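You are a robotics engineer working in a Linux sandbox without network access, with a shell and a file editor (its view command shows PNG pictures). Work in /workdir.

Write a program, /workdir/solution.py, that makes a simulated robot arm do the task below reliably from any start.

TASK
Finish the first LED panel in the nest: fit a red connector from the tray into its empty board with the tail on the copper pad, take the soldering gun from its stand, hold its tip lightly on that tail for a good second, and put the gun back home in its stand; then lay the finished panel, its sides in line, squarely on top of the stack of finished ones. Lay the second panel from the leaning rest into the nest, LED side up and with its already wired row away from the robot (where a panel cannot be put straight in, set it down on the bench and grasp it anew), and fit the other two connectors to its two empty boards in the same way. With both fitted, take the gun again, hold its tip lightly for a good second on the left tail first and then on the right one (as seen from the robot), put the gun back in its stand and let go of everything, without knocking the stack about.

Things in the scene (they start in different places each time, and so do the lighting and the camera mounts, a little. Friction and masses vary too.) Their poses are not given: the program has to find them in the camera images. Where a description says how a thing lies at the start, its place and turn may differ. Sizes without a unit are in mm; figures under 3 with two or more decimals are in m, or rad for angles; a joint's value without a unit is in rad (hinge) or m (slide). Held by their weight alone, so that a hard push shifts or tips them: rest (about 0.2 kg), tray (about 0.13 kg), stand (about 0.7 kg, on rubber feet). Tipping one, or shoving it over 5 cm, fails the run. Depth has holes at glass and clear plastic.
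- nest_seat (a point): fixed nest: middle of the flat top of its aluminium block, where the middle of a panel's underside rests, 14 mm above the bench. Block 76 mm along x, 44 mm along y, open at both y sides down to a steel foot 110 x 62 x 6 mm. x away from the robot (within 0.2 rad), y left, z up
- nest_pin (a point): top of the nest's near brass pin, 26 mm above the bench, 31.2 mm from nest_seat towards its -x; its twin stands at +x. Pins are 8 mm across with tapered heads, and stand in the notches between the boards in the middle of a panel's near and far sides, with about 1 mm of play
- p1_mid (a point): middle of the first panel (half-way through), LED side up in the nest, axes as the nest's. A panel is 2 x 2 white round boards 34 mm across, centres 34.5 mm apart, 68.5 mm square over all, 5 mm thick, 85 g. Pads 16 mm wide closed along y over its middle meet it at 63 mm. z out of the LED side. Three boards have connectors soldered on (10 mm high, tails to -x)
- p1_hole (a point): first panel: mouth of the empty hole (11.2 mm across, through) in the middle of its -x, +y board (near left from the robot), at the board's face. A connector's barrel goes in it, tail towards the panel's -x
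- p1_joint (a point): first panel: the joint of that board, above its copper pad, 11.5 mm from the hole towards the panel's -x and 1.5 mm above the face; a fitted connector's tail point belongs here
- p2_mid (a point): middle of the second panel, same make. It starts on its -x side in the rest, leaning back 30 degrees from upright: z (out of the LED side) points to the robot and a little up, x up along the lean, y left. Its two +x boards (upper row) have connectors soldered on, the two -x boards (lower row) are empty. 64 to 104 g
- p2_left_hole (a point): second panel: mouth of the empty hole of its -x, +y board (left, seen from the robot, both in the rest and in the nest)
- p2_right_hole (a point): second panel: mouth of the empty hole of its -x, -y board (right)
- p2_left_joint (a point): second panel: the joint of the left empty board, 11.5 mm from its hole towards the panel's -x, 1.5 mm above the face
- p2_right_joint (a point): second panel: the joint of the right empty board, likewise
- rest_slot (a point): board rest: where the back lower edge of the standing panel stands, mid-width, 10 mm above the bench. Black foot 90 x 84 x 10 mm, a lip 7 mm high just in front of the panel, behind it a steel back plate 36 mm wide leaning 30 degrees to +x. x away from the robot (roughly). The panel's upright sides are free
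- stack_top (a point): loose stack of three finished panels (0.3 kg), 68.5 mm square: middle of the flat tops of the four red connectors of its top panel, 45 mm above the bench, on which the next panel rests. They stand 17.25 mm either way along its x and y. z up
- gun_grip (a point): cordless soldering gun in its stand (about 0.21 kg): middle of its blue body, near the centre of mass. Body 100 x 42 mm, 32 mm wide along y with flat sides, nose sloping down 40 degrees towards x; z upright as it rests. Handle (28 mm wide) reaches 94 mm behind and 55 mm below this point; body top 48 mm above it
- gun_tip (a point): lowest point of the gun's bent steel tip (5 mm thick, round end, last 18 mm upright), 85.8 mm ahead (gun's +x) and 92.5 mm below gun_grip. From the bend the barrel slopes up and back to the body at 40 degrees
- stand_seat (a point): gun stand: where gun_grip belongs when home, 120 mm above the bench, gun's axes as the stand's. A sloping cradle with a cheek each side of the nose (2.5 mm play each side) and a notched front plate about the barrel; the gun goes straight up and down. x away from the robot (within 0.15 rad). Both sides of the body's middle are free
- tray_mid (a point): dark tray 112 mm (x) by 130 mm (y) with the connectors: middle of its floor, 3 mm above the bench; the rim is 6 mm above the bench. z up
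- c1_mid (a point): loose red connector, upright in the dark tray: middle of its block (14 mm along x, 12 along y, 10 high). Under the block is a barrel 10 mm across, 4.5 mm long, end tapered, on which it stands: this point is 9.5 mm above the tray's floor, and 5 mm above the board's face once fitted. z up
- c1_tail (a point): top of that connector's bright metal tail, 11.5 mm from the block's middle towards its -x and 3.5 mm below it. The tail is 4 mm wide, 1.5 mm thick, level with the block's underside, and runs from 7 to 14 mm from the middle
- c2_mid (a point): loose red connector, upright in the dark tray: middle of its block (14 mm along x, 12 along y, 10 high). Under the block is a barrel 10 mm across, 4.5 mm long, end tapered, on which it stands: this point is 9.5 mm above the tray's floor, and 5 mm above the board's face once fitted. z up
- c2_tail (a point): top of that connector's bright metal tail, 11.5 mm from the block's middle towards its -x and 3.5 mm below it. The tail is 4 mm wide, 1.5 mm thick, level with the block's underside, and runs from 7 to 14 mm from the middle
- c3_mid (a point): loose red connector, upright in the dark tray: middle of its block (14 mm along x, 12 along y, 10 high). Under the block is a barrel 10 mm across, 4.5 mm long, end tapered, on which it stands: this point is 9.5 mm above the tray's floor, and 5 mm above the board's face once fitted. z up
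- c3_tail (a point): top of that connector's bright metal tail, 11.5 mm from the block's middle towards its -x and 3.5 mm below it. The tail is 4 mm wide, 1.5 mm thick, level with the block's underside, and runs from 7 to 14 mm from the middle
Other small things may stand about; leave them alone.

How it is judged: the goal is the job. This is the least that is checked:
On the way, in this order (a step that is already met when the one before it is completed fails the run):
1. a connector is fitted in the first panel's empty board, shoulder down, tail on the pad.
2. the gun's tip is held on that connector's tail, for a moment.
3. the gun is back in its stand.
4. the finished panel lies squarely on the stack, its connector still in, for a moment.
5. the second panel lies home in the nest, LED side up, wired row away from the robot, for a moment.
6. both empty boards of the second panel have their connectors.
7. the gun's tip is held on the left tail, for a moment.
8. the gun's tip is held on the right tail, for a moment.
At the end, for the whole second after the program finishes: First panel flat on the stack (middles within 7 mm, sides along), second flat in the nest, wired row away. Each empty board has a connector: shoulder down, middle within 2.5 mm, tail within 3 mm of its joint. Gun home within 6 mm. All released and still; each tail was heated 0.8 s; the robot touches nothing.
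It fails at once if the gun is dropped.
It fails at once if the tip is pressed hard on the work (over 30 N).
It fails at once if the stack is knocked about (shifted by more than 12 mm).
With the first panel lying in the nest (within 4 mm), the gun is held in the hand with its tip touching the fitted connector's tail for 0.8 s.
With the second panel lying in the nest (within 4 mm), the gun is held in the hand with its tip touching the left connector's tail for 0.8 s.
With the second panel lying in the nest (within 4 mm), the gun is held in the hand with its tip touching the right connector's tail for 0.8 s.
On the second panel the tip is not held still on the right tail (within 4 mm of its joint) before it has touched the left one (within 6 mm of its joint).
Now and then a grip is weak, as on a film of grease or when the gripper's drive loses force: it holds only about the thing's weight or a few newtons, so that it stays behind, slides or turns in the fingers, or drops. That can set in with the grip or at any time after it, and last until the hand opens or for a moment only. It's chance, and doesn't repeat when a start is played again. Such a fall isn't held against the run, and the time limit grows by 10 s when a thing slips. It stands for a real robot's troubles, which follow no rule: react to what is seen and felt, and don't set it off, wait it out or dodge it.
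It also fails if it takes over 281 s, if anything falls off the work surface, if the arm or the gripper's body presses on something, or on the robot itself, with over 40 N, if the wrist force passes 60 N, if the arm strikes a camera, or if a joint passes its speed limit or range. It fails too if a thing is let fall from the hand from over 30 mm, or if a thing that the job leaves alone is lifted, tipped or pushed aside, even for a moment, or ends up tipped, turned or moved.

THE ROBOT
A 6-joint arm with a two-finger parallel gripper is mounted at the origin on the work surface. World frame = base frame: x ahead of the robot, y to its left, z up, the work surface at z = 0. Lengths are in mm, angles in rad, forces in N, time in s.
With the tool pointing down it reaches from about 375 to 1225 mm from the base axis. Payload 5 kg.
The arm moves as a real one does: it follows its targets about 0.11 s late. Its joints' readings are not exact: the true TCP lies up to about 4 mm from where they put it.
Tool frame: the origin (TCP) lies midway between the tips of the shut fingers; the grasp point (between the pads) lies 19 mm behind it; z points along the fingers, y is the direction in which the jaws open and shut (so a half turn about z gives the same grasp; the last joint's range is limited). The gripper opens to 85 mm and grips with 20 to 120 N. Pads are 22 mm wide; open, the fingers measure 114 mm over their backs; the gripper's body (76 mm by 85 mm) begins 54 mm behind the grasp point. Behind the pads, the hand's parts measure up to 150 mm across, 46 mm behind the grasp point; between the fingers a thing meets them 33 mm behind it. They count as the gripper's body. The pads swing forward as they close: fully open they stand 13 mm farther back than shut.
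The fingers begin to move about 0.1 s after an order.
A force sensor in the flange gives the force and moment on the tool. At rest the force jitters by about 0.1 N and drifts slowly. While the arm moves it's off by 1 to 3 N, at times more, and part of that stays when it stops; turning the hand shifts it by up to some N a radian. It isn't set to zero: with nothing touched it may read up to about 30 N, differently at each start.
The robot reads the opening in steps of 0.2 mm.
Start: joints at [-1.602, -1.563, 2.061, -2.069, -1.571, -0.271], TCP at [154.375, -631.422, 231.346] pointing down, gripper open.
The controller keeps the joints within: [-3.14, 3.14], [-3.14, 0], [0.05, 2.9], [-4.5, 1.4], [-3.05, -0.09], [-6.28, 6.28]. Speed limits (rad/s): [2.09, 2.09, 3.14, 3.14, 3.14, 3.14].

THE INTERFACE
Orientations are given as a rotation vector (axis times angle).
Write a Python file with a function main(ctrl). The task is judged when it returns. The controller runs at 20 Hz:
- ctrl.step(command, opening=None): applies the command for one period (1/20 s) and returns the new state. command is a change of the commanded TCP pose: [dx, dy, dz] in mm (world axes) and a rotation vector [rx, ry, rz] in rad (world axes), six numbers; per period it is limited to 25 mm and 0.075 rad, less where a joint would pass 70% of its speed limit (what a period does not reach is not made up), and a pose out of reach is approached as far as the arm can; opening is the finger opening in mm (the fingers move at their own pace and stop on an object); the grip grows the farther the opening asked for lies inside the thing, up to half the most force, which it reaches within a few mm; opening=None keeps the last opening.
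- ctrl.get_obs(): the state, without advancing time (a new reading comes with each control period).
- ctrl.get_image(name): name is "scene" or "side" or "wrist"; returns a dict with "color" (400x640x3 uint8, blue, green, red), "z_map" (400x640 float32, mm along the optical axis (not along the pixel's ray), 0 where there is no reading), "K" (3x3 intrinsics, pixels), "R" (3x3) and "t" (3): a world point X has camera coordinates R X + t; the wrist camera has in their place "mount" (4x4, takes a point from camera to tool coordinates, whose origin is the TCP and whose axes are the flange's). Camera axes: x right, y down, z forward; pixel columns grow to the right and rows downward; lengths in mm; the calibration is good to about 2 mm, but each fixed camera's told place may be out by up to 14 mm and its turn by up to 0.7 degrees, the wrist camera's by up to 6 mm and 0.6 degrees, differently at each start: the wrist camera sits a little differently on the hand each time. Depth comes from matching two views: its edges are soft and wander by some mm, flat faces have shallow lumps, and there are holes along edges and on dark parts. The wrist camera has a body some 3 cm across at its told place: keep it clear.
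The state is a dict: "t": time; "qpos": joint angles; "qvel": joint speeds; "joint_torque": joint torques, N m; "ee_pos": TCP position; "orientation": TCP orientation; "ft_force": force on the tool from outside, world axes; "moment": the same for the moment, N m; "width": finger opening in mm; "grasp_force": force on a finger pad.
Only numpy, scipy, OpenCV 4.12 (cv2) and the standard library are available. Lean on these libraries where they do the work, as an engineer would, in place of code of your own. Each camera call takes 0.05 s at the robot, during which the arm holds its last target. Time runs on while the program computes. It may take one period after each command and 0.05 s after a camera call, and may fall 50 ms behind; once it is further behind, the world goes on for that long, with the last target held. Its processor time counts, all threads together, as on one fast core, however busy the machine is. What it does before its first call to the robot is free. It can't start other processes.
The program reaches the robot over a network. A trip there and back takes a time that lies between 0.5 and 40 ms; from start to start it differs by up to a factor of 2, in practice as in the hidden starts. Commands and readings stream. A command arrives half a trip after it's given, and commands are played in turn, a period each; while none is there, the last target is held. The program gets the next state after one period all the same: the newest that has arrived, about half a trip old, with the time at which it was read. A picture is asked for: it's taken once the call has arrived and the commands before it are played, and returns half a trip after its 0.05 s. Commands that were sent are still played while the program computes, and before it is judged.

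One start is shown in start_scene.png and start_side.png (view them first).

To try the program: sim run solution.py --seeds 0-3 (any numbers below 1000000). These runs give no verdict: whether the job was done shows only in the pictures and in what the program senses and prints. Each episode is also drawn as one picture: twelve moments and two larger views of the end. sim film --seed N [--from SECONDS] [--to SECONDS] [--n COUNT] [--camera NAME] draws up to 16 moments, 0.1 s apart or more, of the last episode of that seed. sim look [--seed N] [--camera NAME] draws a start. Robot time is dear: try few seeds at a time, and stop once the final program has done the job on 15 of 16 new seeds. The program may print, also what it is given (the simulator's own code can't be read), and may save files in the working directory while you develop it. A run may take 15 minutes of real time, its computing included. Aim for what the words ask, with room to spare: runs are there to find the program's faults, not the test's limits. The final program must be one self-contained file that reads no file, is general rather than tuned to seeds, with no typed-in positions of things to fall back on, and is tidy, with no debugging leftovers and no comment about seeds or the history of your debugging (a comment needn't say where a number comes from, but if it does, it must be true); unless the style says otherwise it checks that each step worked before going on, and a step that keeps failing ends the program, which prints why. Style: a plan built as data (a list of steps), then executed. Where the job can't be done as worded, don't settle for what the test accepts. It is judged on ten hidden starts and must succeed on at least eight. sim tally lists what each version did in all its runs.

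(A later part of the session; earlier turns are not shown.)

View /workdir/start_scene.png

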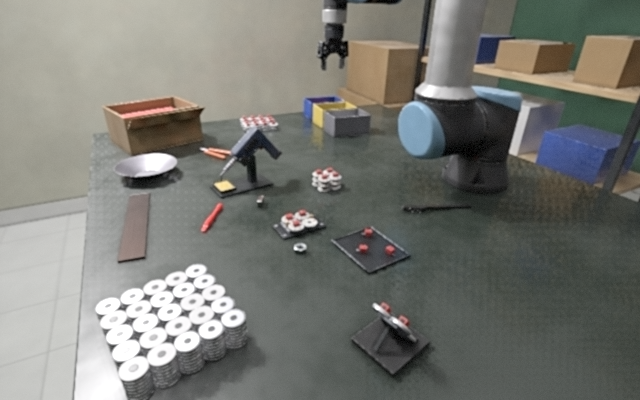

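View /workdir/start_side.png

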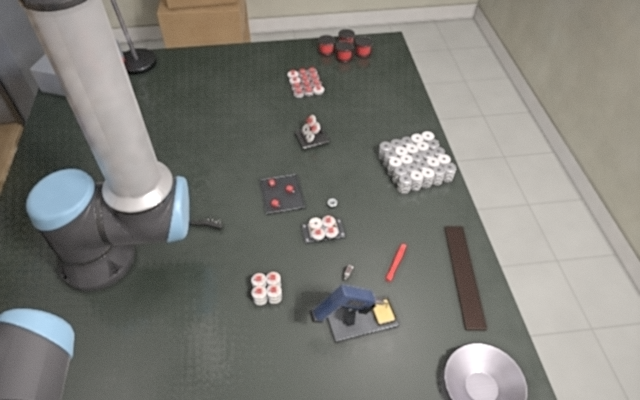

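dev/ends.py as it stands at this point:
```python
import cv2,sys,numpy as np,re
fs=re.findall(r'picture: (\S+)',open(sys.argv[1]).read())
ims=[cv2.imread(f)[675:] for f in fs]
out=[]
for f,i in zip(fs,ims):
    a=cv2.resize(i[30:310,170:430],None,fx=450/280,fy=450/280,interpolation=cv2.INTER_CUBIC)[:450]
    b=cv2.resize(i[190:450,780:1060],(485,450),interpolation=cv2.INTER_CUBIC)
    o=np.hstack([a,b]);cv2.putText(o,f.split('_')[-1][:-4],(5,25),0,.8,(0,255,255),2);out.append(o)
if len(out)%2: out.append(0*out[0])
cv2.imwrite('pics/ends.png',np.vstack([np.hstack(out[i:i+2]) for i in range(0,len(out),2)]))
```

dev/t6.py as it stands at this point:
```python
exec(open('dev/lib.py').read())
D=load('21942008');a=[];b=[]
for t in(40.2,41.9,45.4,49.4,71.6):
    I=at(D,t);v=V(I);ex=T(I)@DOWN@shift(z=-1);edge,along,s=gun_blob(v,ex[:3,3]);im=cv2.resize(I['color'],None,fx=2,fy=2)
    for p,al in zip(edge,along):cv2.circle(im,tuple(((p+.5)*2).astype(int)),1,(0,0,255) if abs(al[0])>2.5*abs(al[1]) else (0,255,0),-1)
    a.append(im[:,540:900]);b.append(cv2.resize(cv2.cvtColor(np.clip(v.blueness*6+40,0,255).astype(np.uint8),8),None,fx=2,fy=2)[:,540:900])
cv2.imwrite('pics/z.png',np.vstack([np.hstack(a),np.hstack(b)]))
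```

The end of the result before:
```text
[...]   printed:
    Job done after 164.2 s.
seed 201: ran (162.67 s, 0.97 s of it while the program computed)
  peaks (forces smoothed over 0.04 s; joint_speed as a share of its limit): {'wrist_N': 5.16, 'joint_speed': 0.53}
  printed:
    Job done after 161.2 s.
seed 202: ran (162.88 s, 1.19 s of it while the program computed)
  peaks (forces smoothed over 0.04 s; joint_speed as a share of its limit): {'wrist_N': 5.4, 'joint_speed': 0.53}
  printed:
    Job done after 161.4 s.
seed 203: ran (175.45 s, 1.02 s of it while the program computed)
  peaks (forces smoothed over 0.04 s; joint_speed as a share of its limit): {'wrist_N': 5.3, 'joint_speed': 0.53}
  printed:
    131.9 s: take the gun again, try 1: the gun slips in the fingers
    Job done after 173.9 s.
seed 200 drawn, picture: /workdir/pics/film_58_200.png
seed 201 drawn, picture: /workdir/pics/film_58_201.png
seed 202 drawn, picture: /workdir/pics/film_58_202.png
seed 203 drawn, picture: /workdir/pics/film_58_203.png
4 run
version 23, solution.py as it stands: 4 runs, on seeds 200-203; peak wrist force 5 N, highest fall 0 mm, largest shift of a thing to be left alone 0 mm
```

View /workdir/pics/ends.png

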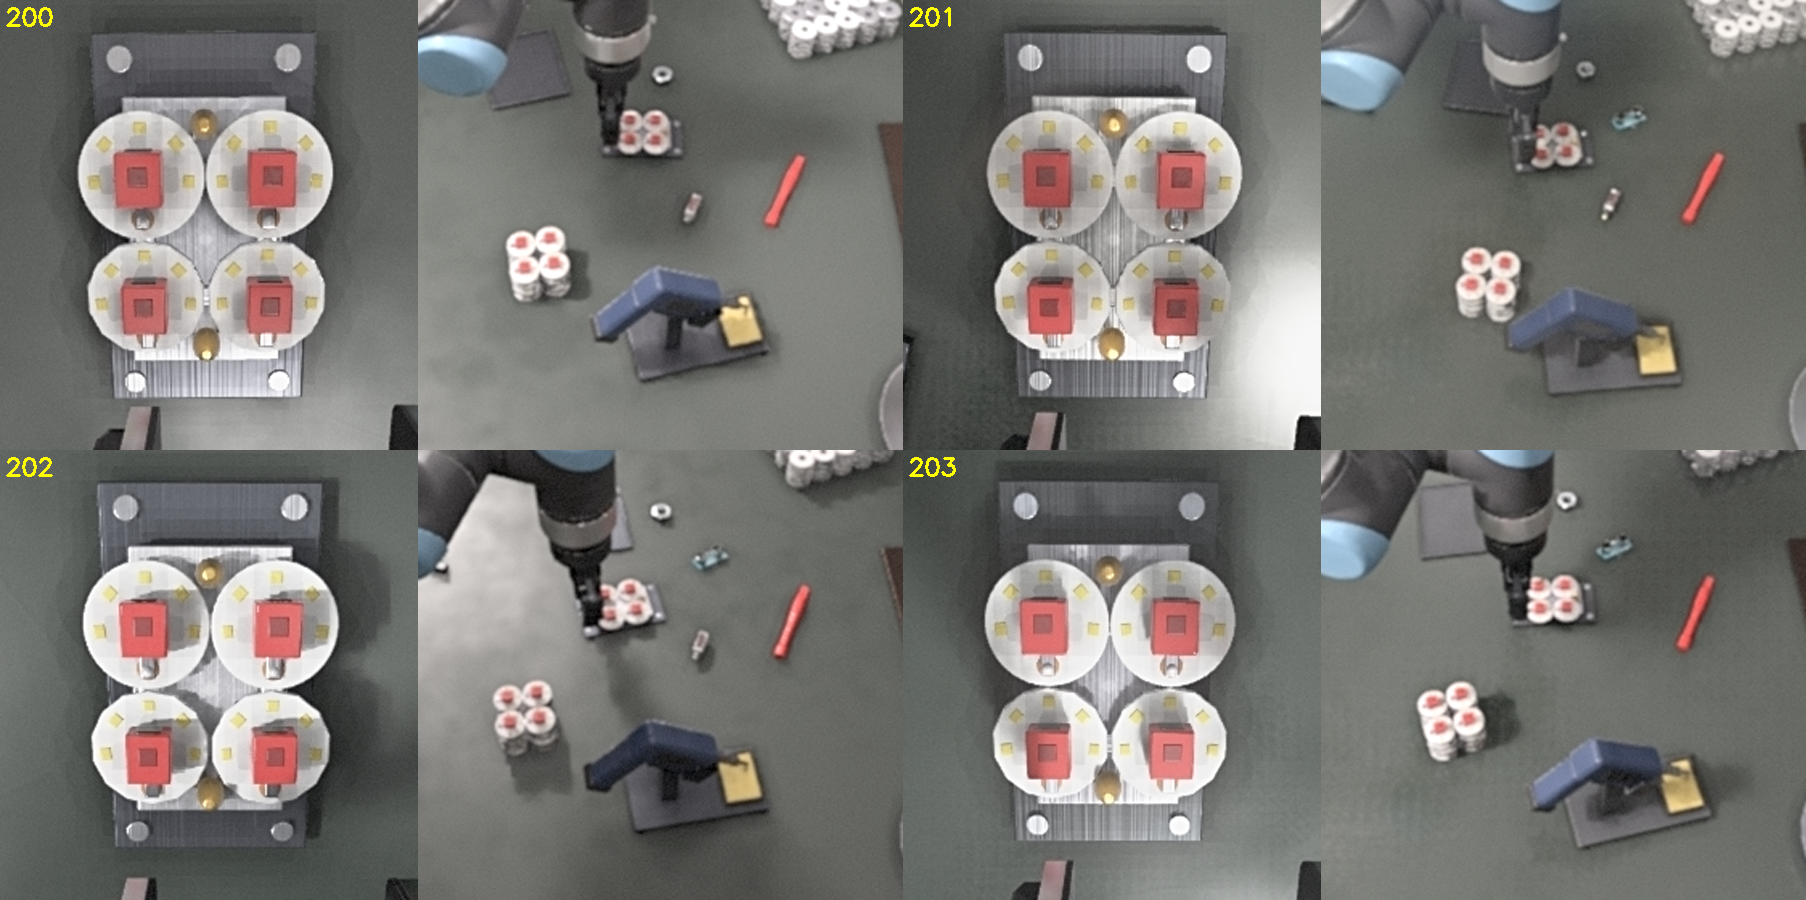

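```bash
cd /workdir && sim run solution.py --seeds 204-207 > logs/g2.txt 2>&1; grep -v ": done" logs/g2.txt | cut -c1-200; sim tally | tail -1; python3 dev/ends.py logs/g2.txt
```

View /workdir/pics/ends.png

```text
seed 204: ran (174.63 s, 1.23 s of it while the program computed)
  peaks (forces smoothed over 0.04 s; joint_speed as a share of its limit): {'wrist_N': 5.18, 'joint_speed': 0.53}
  printed:
    36.9 s: take the gun, try 1: the gun slips in the fingers
    Job done after 173.1 s.
seed 205: ran (164.59 s, 1.07 s of it while the program computed)
  peaks (forces smoothed over 0.04 s; joint_speed as a share of its limit): {'wrist_N': 5.0, 'joint_speed': 0.53}
  printed:
    Job done after 163.1 s.
seed 206: ran (165.27 s, 1.07 s of it while the program computed)
  peaks (forces smoothed over 0.04 s; joint_speed as a share of its limit): {'wrist_N': 4.68, 'joint_speed': 0.55}
  printed:
    Job done after 163.8 s.
seed 207: ran (171.03 s, 1.16 s of it while the program computed)
  peaks (forces smoothed over 0.04 s; joint_speed as a share of its limit): {'wrist_N': 5.6, 'joint_speed': 0.53}
  printed:
    Job done after 169.5 s.
seed 204 drawn, picture: /workdir/pics/film_62_204.png
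seed 205 drawn, picture: /workdir/pics/film_62_205.png
seed 206 drawn, picture: /workdir/pics/film_62_206.png
seed 207 drawn, picture: /workdir/pics/film_62_207.png
4 run
version 23, solution.py as it stands: 8 runs, on seeds 200-207; peak wrist force 6 N, highest fall 0 mm, largest shift of a thing to be left alone 2 mm
```

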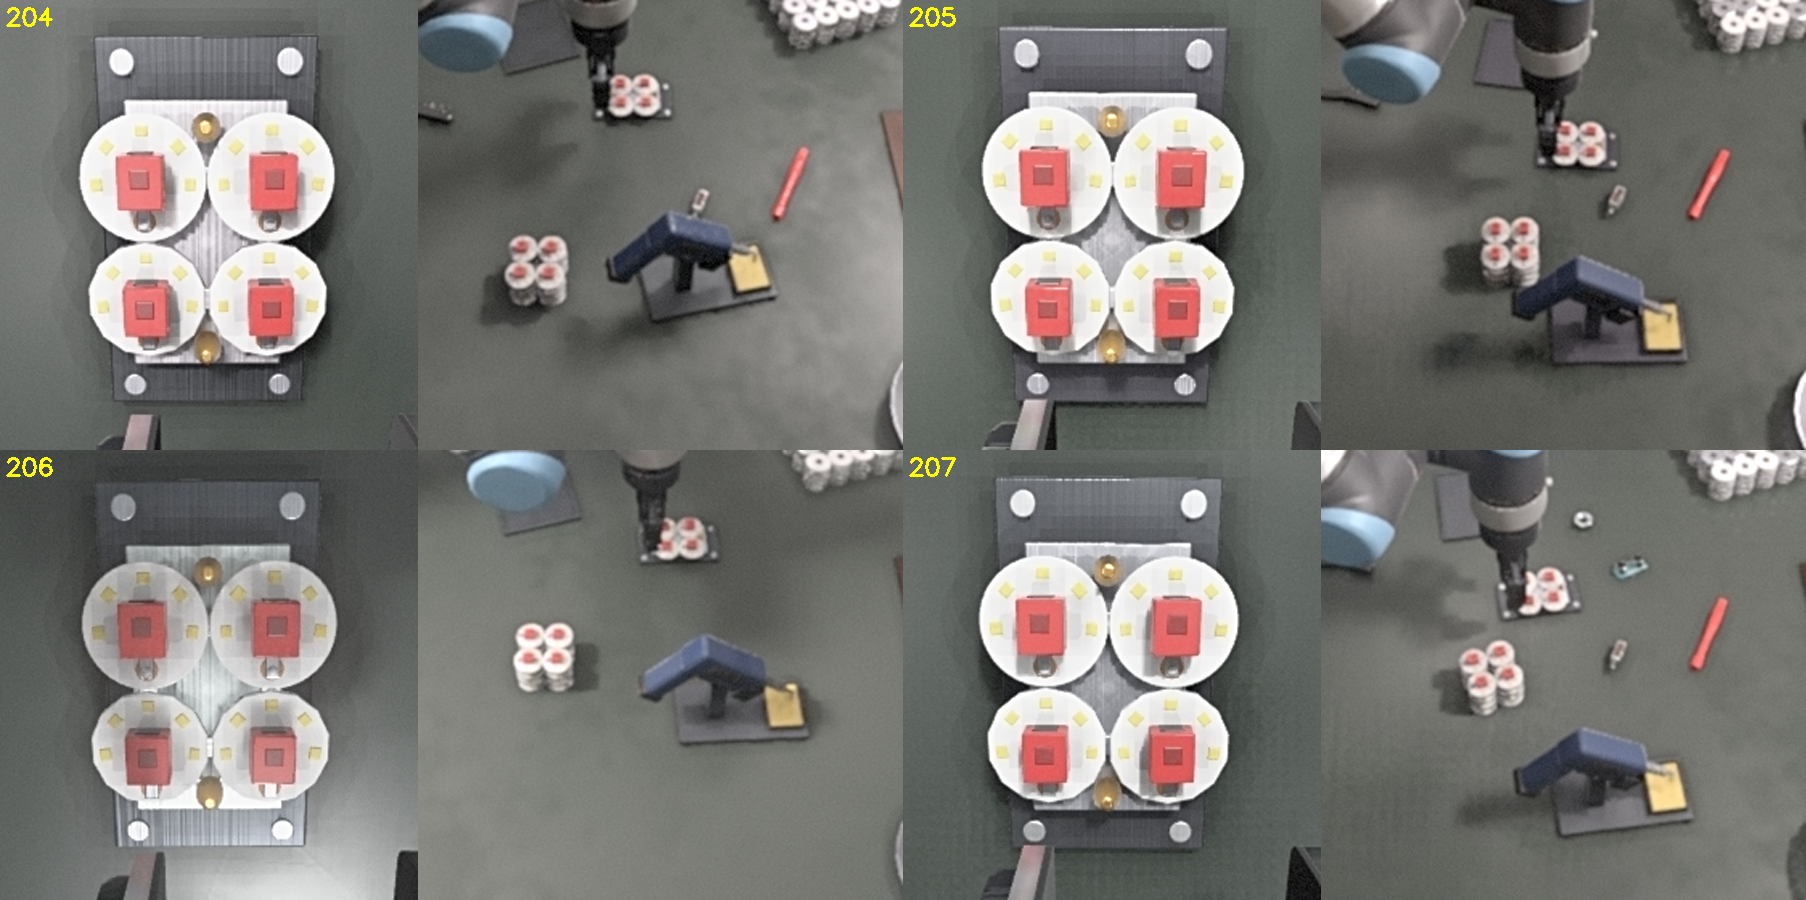

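```bash
cd /workdir && sim run solution.py --seeds 208-211 > logs/g3.txt 2>&1; grep -v ": done" logs/g3.txt | cut -c1-200; sim tally | tail -1; python3 dev/ends.py logs/g3.txt
```

View /workdir/pics/ends.png

```text
seed 208: ran (165.67 s, 1.07 s of it while the program computed)
  peaks (forces smoothed over 0.04 s; joint_speed as a share of its limit): {'wrist_N': 5.15, 'joint_speed': 0.54}
  printed:
    Job done after 164.1 s.
seed 209: ran (168.03 s, 1.16 s of it while the program computed)
  peaks (forces smoothed over 0.04 s; joint_speed as a share of its limit): {'wrist_N': 5.36, 'joint_speed': 0.54}
  printed:
    Job done after 166.5 s.
seed 210: ran (166.14 s, 1.12 s of it while the program computed)
  peaks (forces smoothed over 0.04 s; joint_speed as a share of its limit): {'wrist_N': 4.96, 'joint_speed': 0.54}
  printed:
    Job done after 164.7 s.
seed 211: ran (224.39 s, 1.42 s of it while the program computed)
  peaks (forces smoothed over 0.04 s; joint_speed as a share of its limit): {'wrist_N': 5.43, 'joint_speed': 0.53}
  printed:
    43.7 s: heat the first panel's tail, try 1: the gun has slipped in the fingers
    170.0 s: heat the left tail, try 1: the tip did not rest on the tail
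    Job done after 222.8 s.
seed 208 drawn, picture: /workdir/pics/film_66_208.png
seed 209 drawn, picture: /workdir/pics/film_66_209.png
seed 210 drawn, picture: /workdir/pics/film_66_210.png
seed 211 drawn, picture: /workdir/pics/film_66_211.png
4 run
version 23, solution.py as it stands: 12 runs, on seeds 200-211; peak wrist force 6 N, highest fall 0 mm, largest shift of a thing to be left alone 2 mm
```

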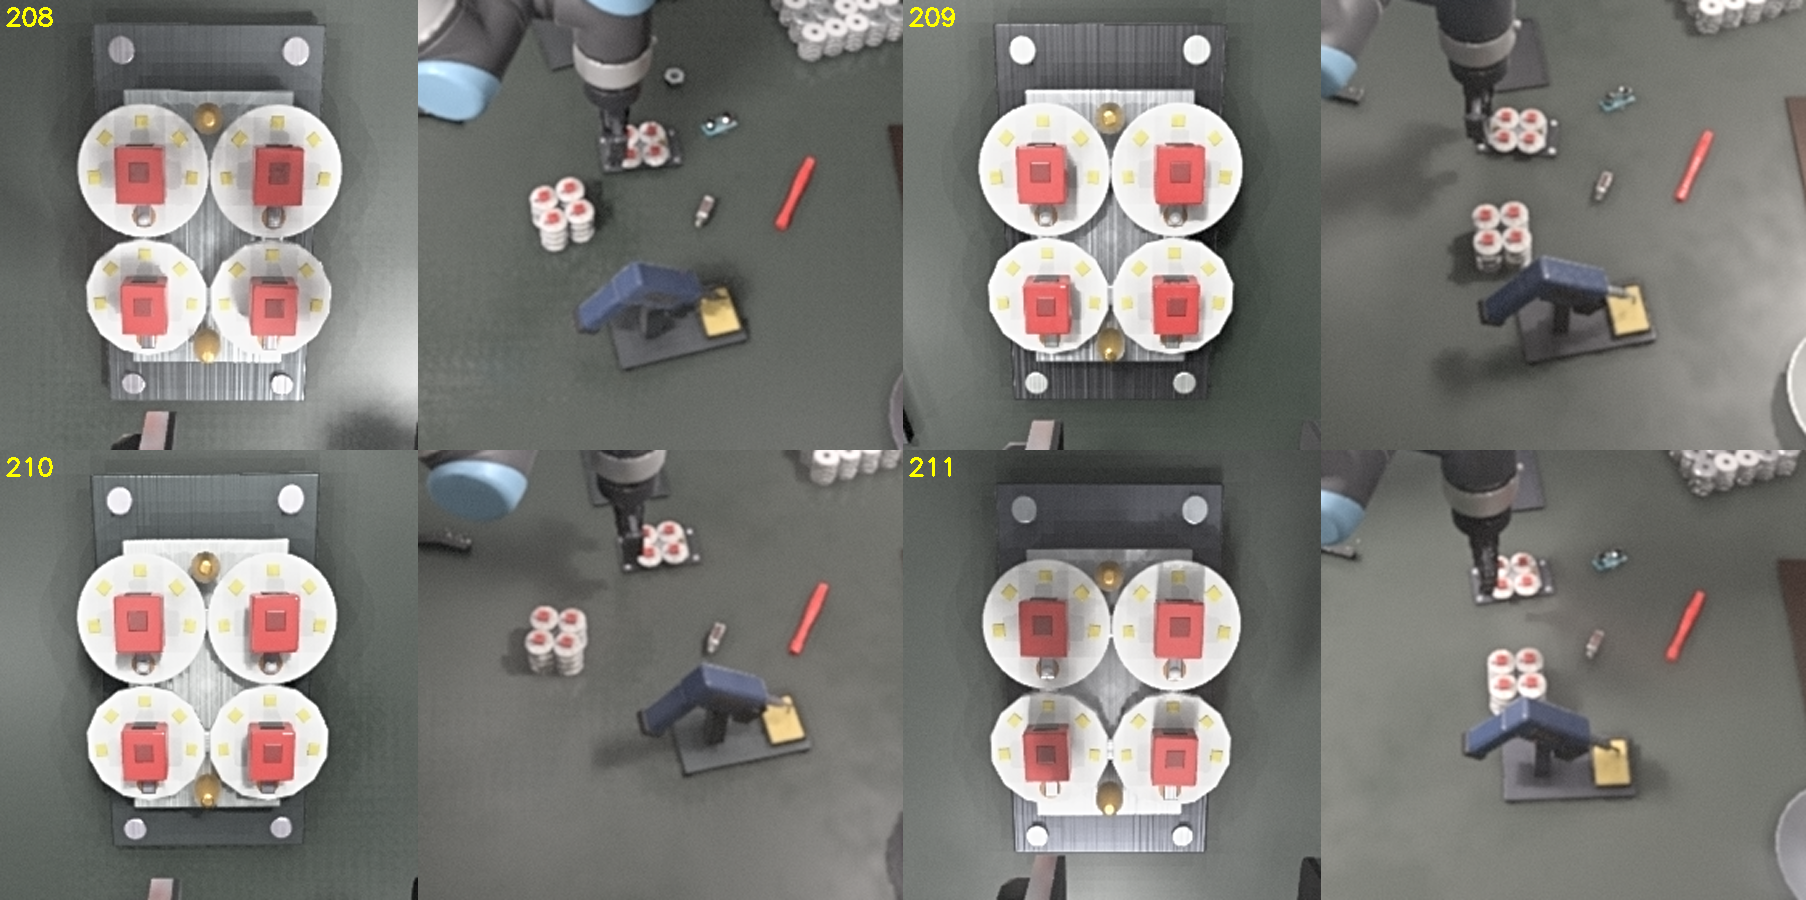

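```bash
cd /workdir && sed -n '/^seed 211: ran/,/Job done/p' logs/g3.txt | tail -9; a=$(sim film --seed 211 --from 162 --to 169.7 --n 8 --camera wrist | awk '{print $2}'); t=$(sed -n '/^seed 211: ran/,/Job done/p' logs/g3.txt | grep "heat the left tail: done" | awk '{print $1}'); u=$(sed -n '/^seed 211: ran/,/Job done/p' logs/g3.txt | grep "heat the right tail: done" | awk '{print $1}'); b=$(sim film --seed 211 --from $(python3 -c "print($t-1.4)") --to $(python3 -c "print($u-1.4)") --n 2 --camera wrist | awk '{print $2}'); python3 - $a $b <<'E'
import cv2,sys,numpy as np
A,B=map(cv2.imread,sys.argv[1:])
Z=np.hstack([cv2.resize(B[110:260,x+240:x+440],(600,450),interpolation=cv2.INTER_CUBIC) for x in (0,600)])
cv2.imwrite('pics/z.png',np.vstack([A,Z]))
E
sim run solution.py --seeds 212-215 > logs/g4.txt 2>&1; grep -v ": done" logs/g4.txt | cut -c1-200; sim tally | tail -1; python3 dev/ends.py logs/g4.txt
```

View /workdir/pics/z.png

View /workdir/pics/ends.png

```text
    138.0 s: fit the left connector: done
    153.7 s: fit the right connector: done
    162.1 s: take the gun again: done
    170.0 s: heat the left tail, try 1: the tip did not rest on the tail
    201.7 s: heat the left tail: done
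    208.1 s: heat the right tail: done
    220.0 s: put the gun back again: done
    222.8 s: check the second panel: done
    Job done after 222.8 s.
seed 212: ran (165.79 s, 1.18 s of it while the program computed)
  peaks (forces smoothed over 0.04 s; joint_speed as a share of its limit): {'wrist_N': 4.98, 'joint_speed': 0.54}
  printed:
    Job done after 164.2 s.
seed 213: ran (166.63 s, 1.05 s of it while the program computed)
  peaks (forces smoothed over 0.04 s; joint_speed as a share of its limit): {'wrist_N': 5.22, 'joint_speed': 0.54}
  printed:
    Job done after 165.1 s.
seed 214: ran (165.73 s, 1.03 s of it while the program computed)
  peaks (forces smoothed over 0.04 s; joint_speed as a share of its limit): {'wrist_N': 4.93, 'joint_speed': 0.52}
  printed:
    Job done after 164.2 s.
seed 215: ran (164.45 s, 1.25 s of it while the program computed)
  peaks (forces smoothed over 0.04 s; joint_speed as a share of its limit): {'wrist_N': 4.87, 'joint_speed': 0.54}
  printed:
    Job done after 163.0 s.
seed 212 drawn, picture: /workdir/pics/film_70_212.png
seed 213 drawn, picture: /workdir/pics/film_70_213.png
seed 214 drawn, picture: /workdir/pics/film_70_214.png
seed 215 drawn, picture: /workdir/pics/film_70_215.png
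4 run
version 23, solution.py as it stands: 16 runs, on seeds 200-215; peak wrist force 6 N, highest fall 0 mm, largest shift of a thing to be left alone 2 mm
```

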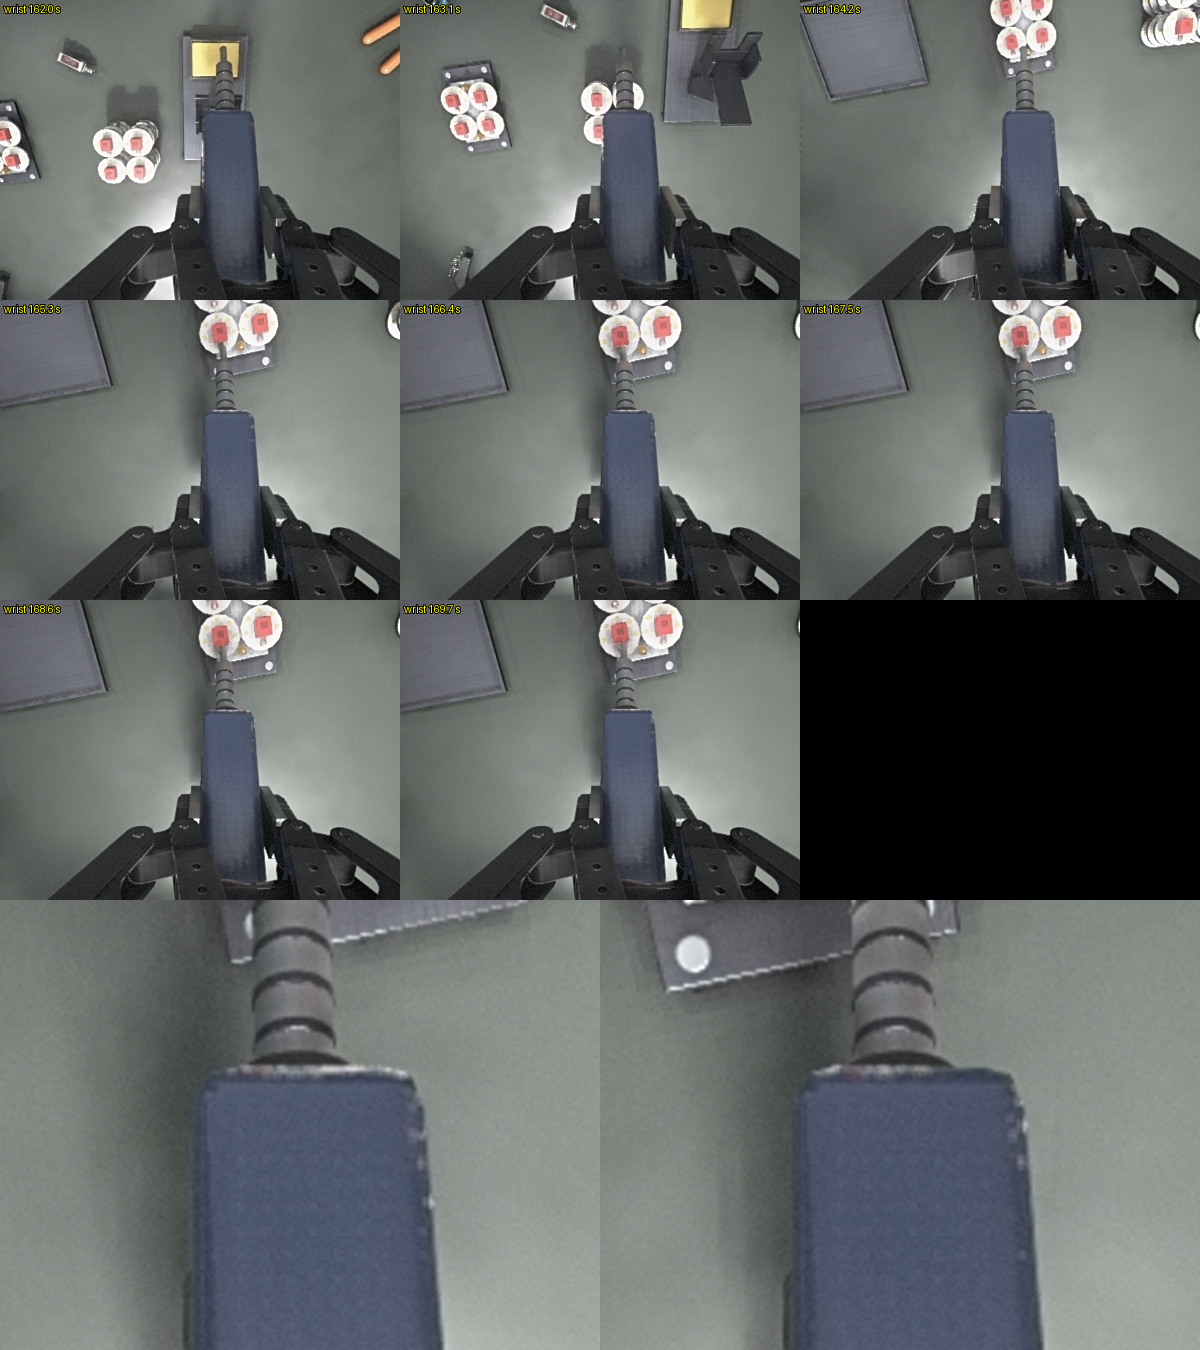

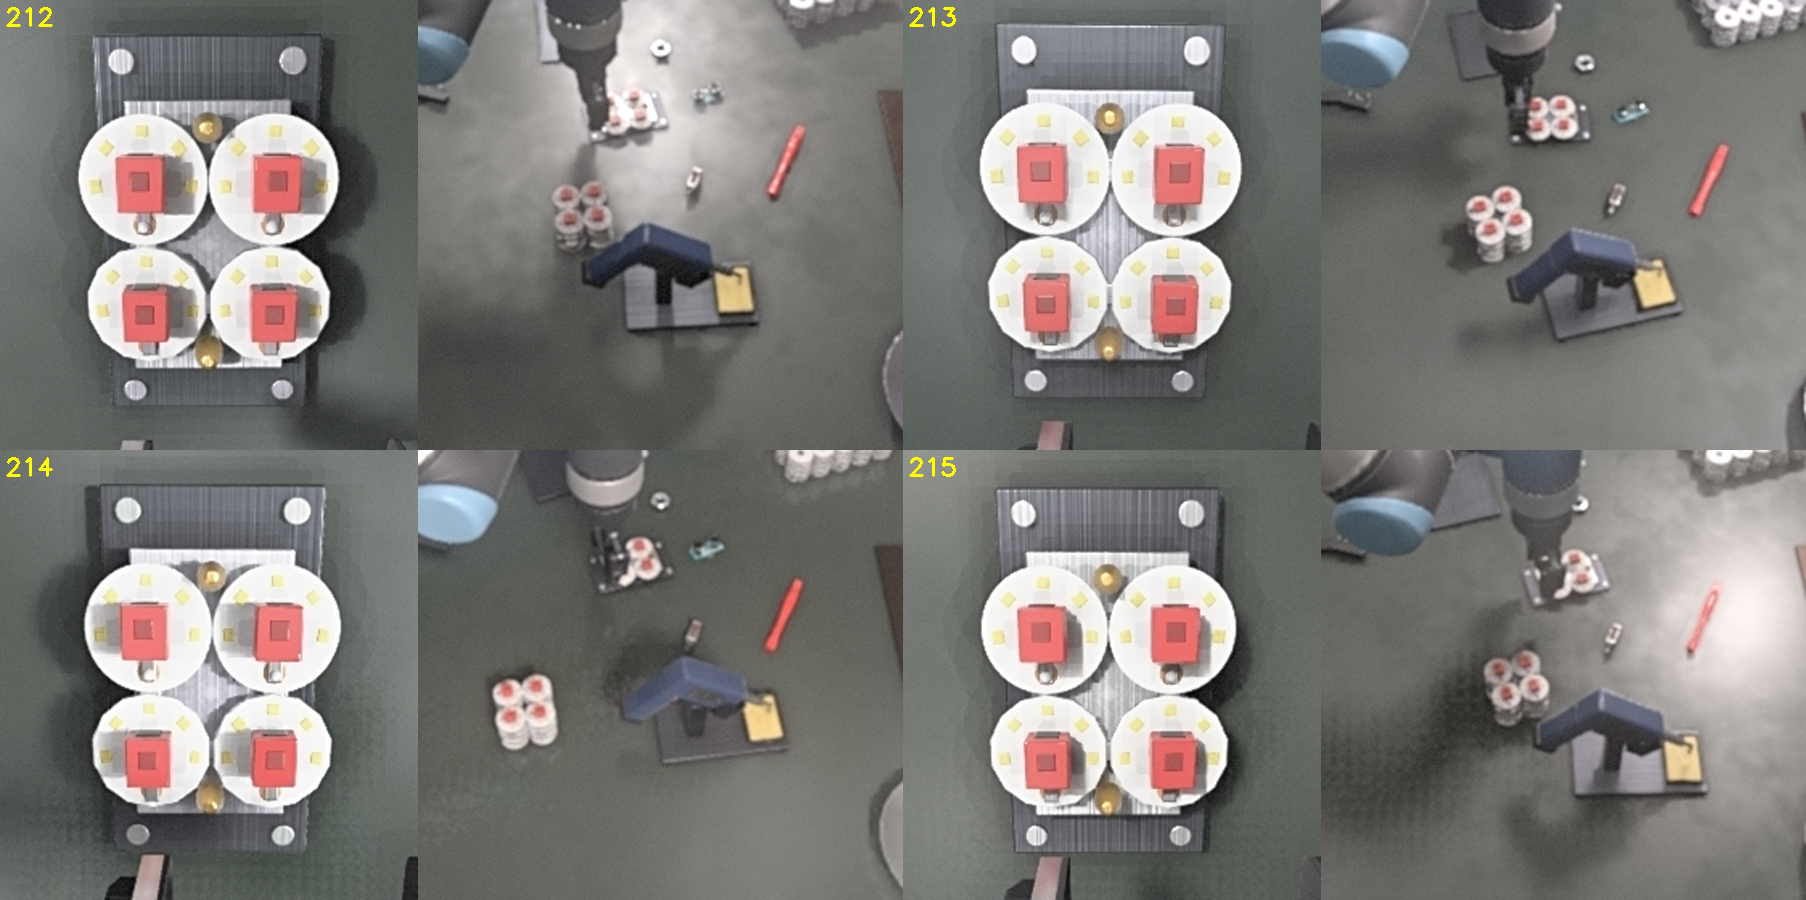

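```bash
cd /workdir && python3 - <<'E'
import re,subprocess,cv2,numpy as np
txt=''.join(open(f'logs/g{i}.txt').read() for i in (1,2,3,4));rows=[]
for s in (202,206,211,215):
    b=txt[txt.index(f'seed {s}: ran'):];ts=[float(t)-1.4 for t in re.findall(r'([\d.]+) s: heat [^\n]*: done',b)[:3]]
    row=[]
    for t in ts:
        p=subprocess.run(f'sim film --seed {s} --from {t:.1f} --to {t+.2:.1f} --n 2 --camera wrist',shell=True,capture_output=True,text=True).stdout.split()[-1]
        c=cv2.resize(cv2.imread(p)[10:130,275:405],(390,360),interpolation=cv2.INTER_CUBIC);cv2.putText(c,f'{s} {t:.0f}s',(5,20),0,.6,(0,255,255),2);row.append(c)
    rows.append(np.vstack(row))
cv2.imwrite('pics/z.png',np.hstack(rows))
E
md5sum solution.py; wc -l solution.py; grep -n -E "open\(|pickle|DEV|[Ss]eed|^import|^from|print\(" solution.py; sim tally | tail -6
```

View /workdir/pics/z.png

```text
427ad61273453a9b5b4bddc34c8be8c5  solution.py
1379 solution.py
10:import itertools
11:from collections import defaultdict, namedtuple
12:from contextlib import suppress
13:from functools import cached_property
15:import cv2
16:import numpy as np
17:from scipy import ndimage
18:from scipy.cluster.hierarchy import fclusterdata
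19:from scipy.optimize import least_squares
20:from scipy.spatial.transform import Rotation
1363:            print(f"{job.arm.state['t']:.1f} s: {step.name}: done")
1366:            print(f"{job.arm.state['t']:.1f} s: {step.name}, try {attempt}: {reason}")
1375:            print(f"Stopped: could not {step.name}.")
1379:    print(f"Job done after {job.arm.state['t']:.1f} s.")
version 18, dev/run.py: 4 runs, on seeds 20-23; peak wrist force 10 N, highest fall 1 mm, largest shift of a thing to be left alone 4 mm
version 19, solution.py: 8 runs, on seeds 100-107; peak wrist force 6 N, highest fall 1 mm, largest shift of a thing to be left alone 0 mm
version 20, dev/pA.py: 1 runs, on seeds 104; peak wrist force 3 N, highest fall 0 mm, largest shift of a thing to be left alone 0 mm
version 21, dev/pB.py: 1 runs, on seeds 106; peak wrist force 2 N, highest fall 0 mm, largest shift of a thing to be left alone 0 mm
version 22, dev/run.py: 1 runs, on seeds 106; peak wrist force 5 N, highest fall 0 mm, largest shift of a thing to be left alone 4 mm
version 23, solution.py as it stands: 16 runs, on seeds 200-215; peak wrist force 6 N, highest fall 0 mm, largest shift of a thing to be left alone 2 mm
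```

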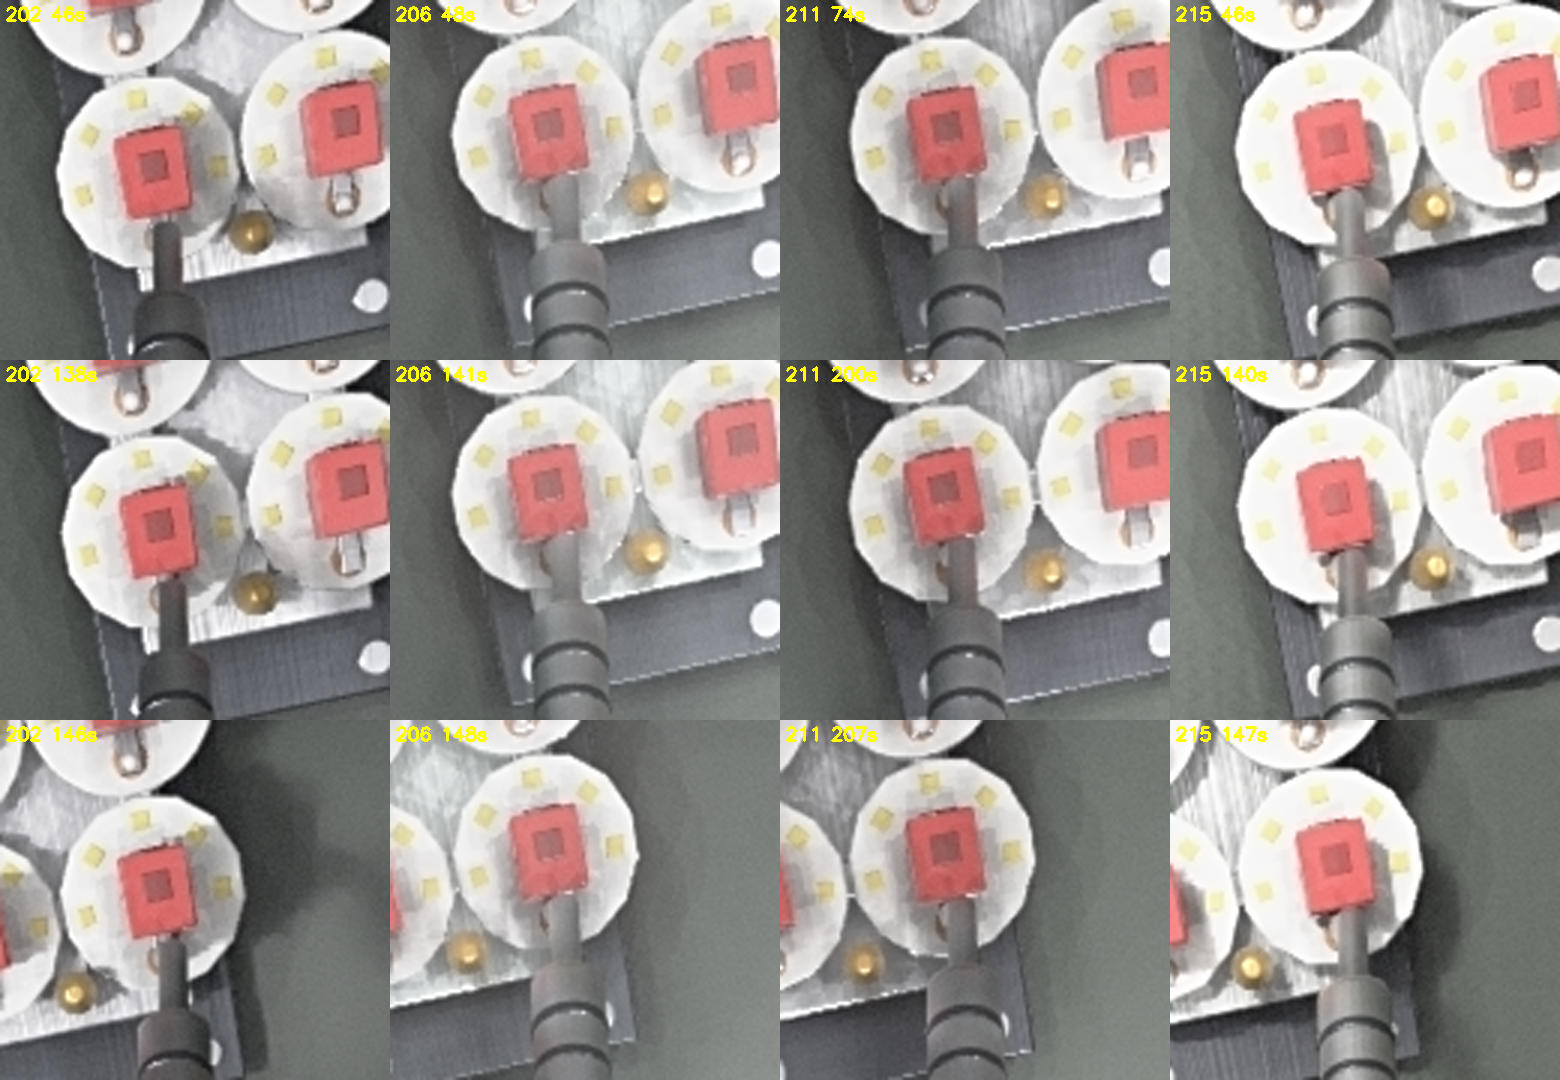

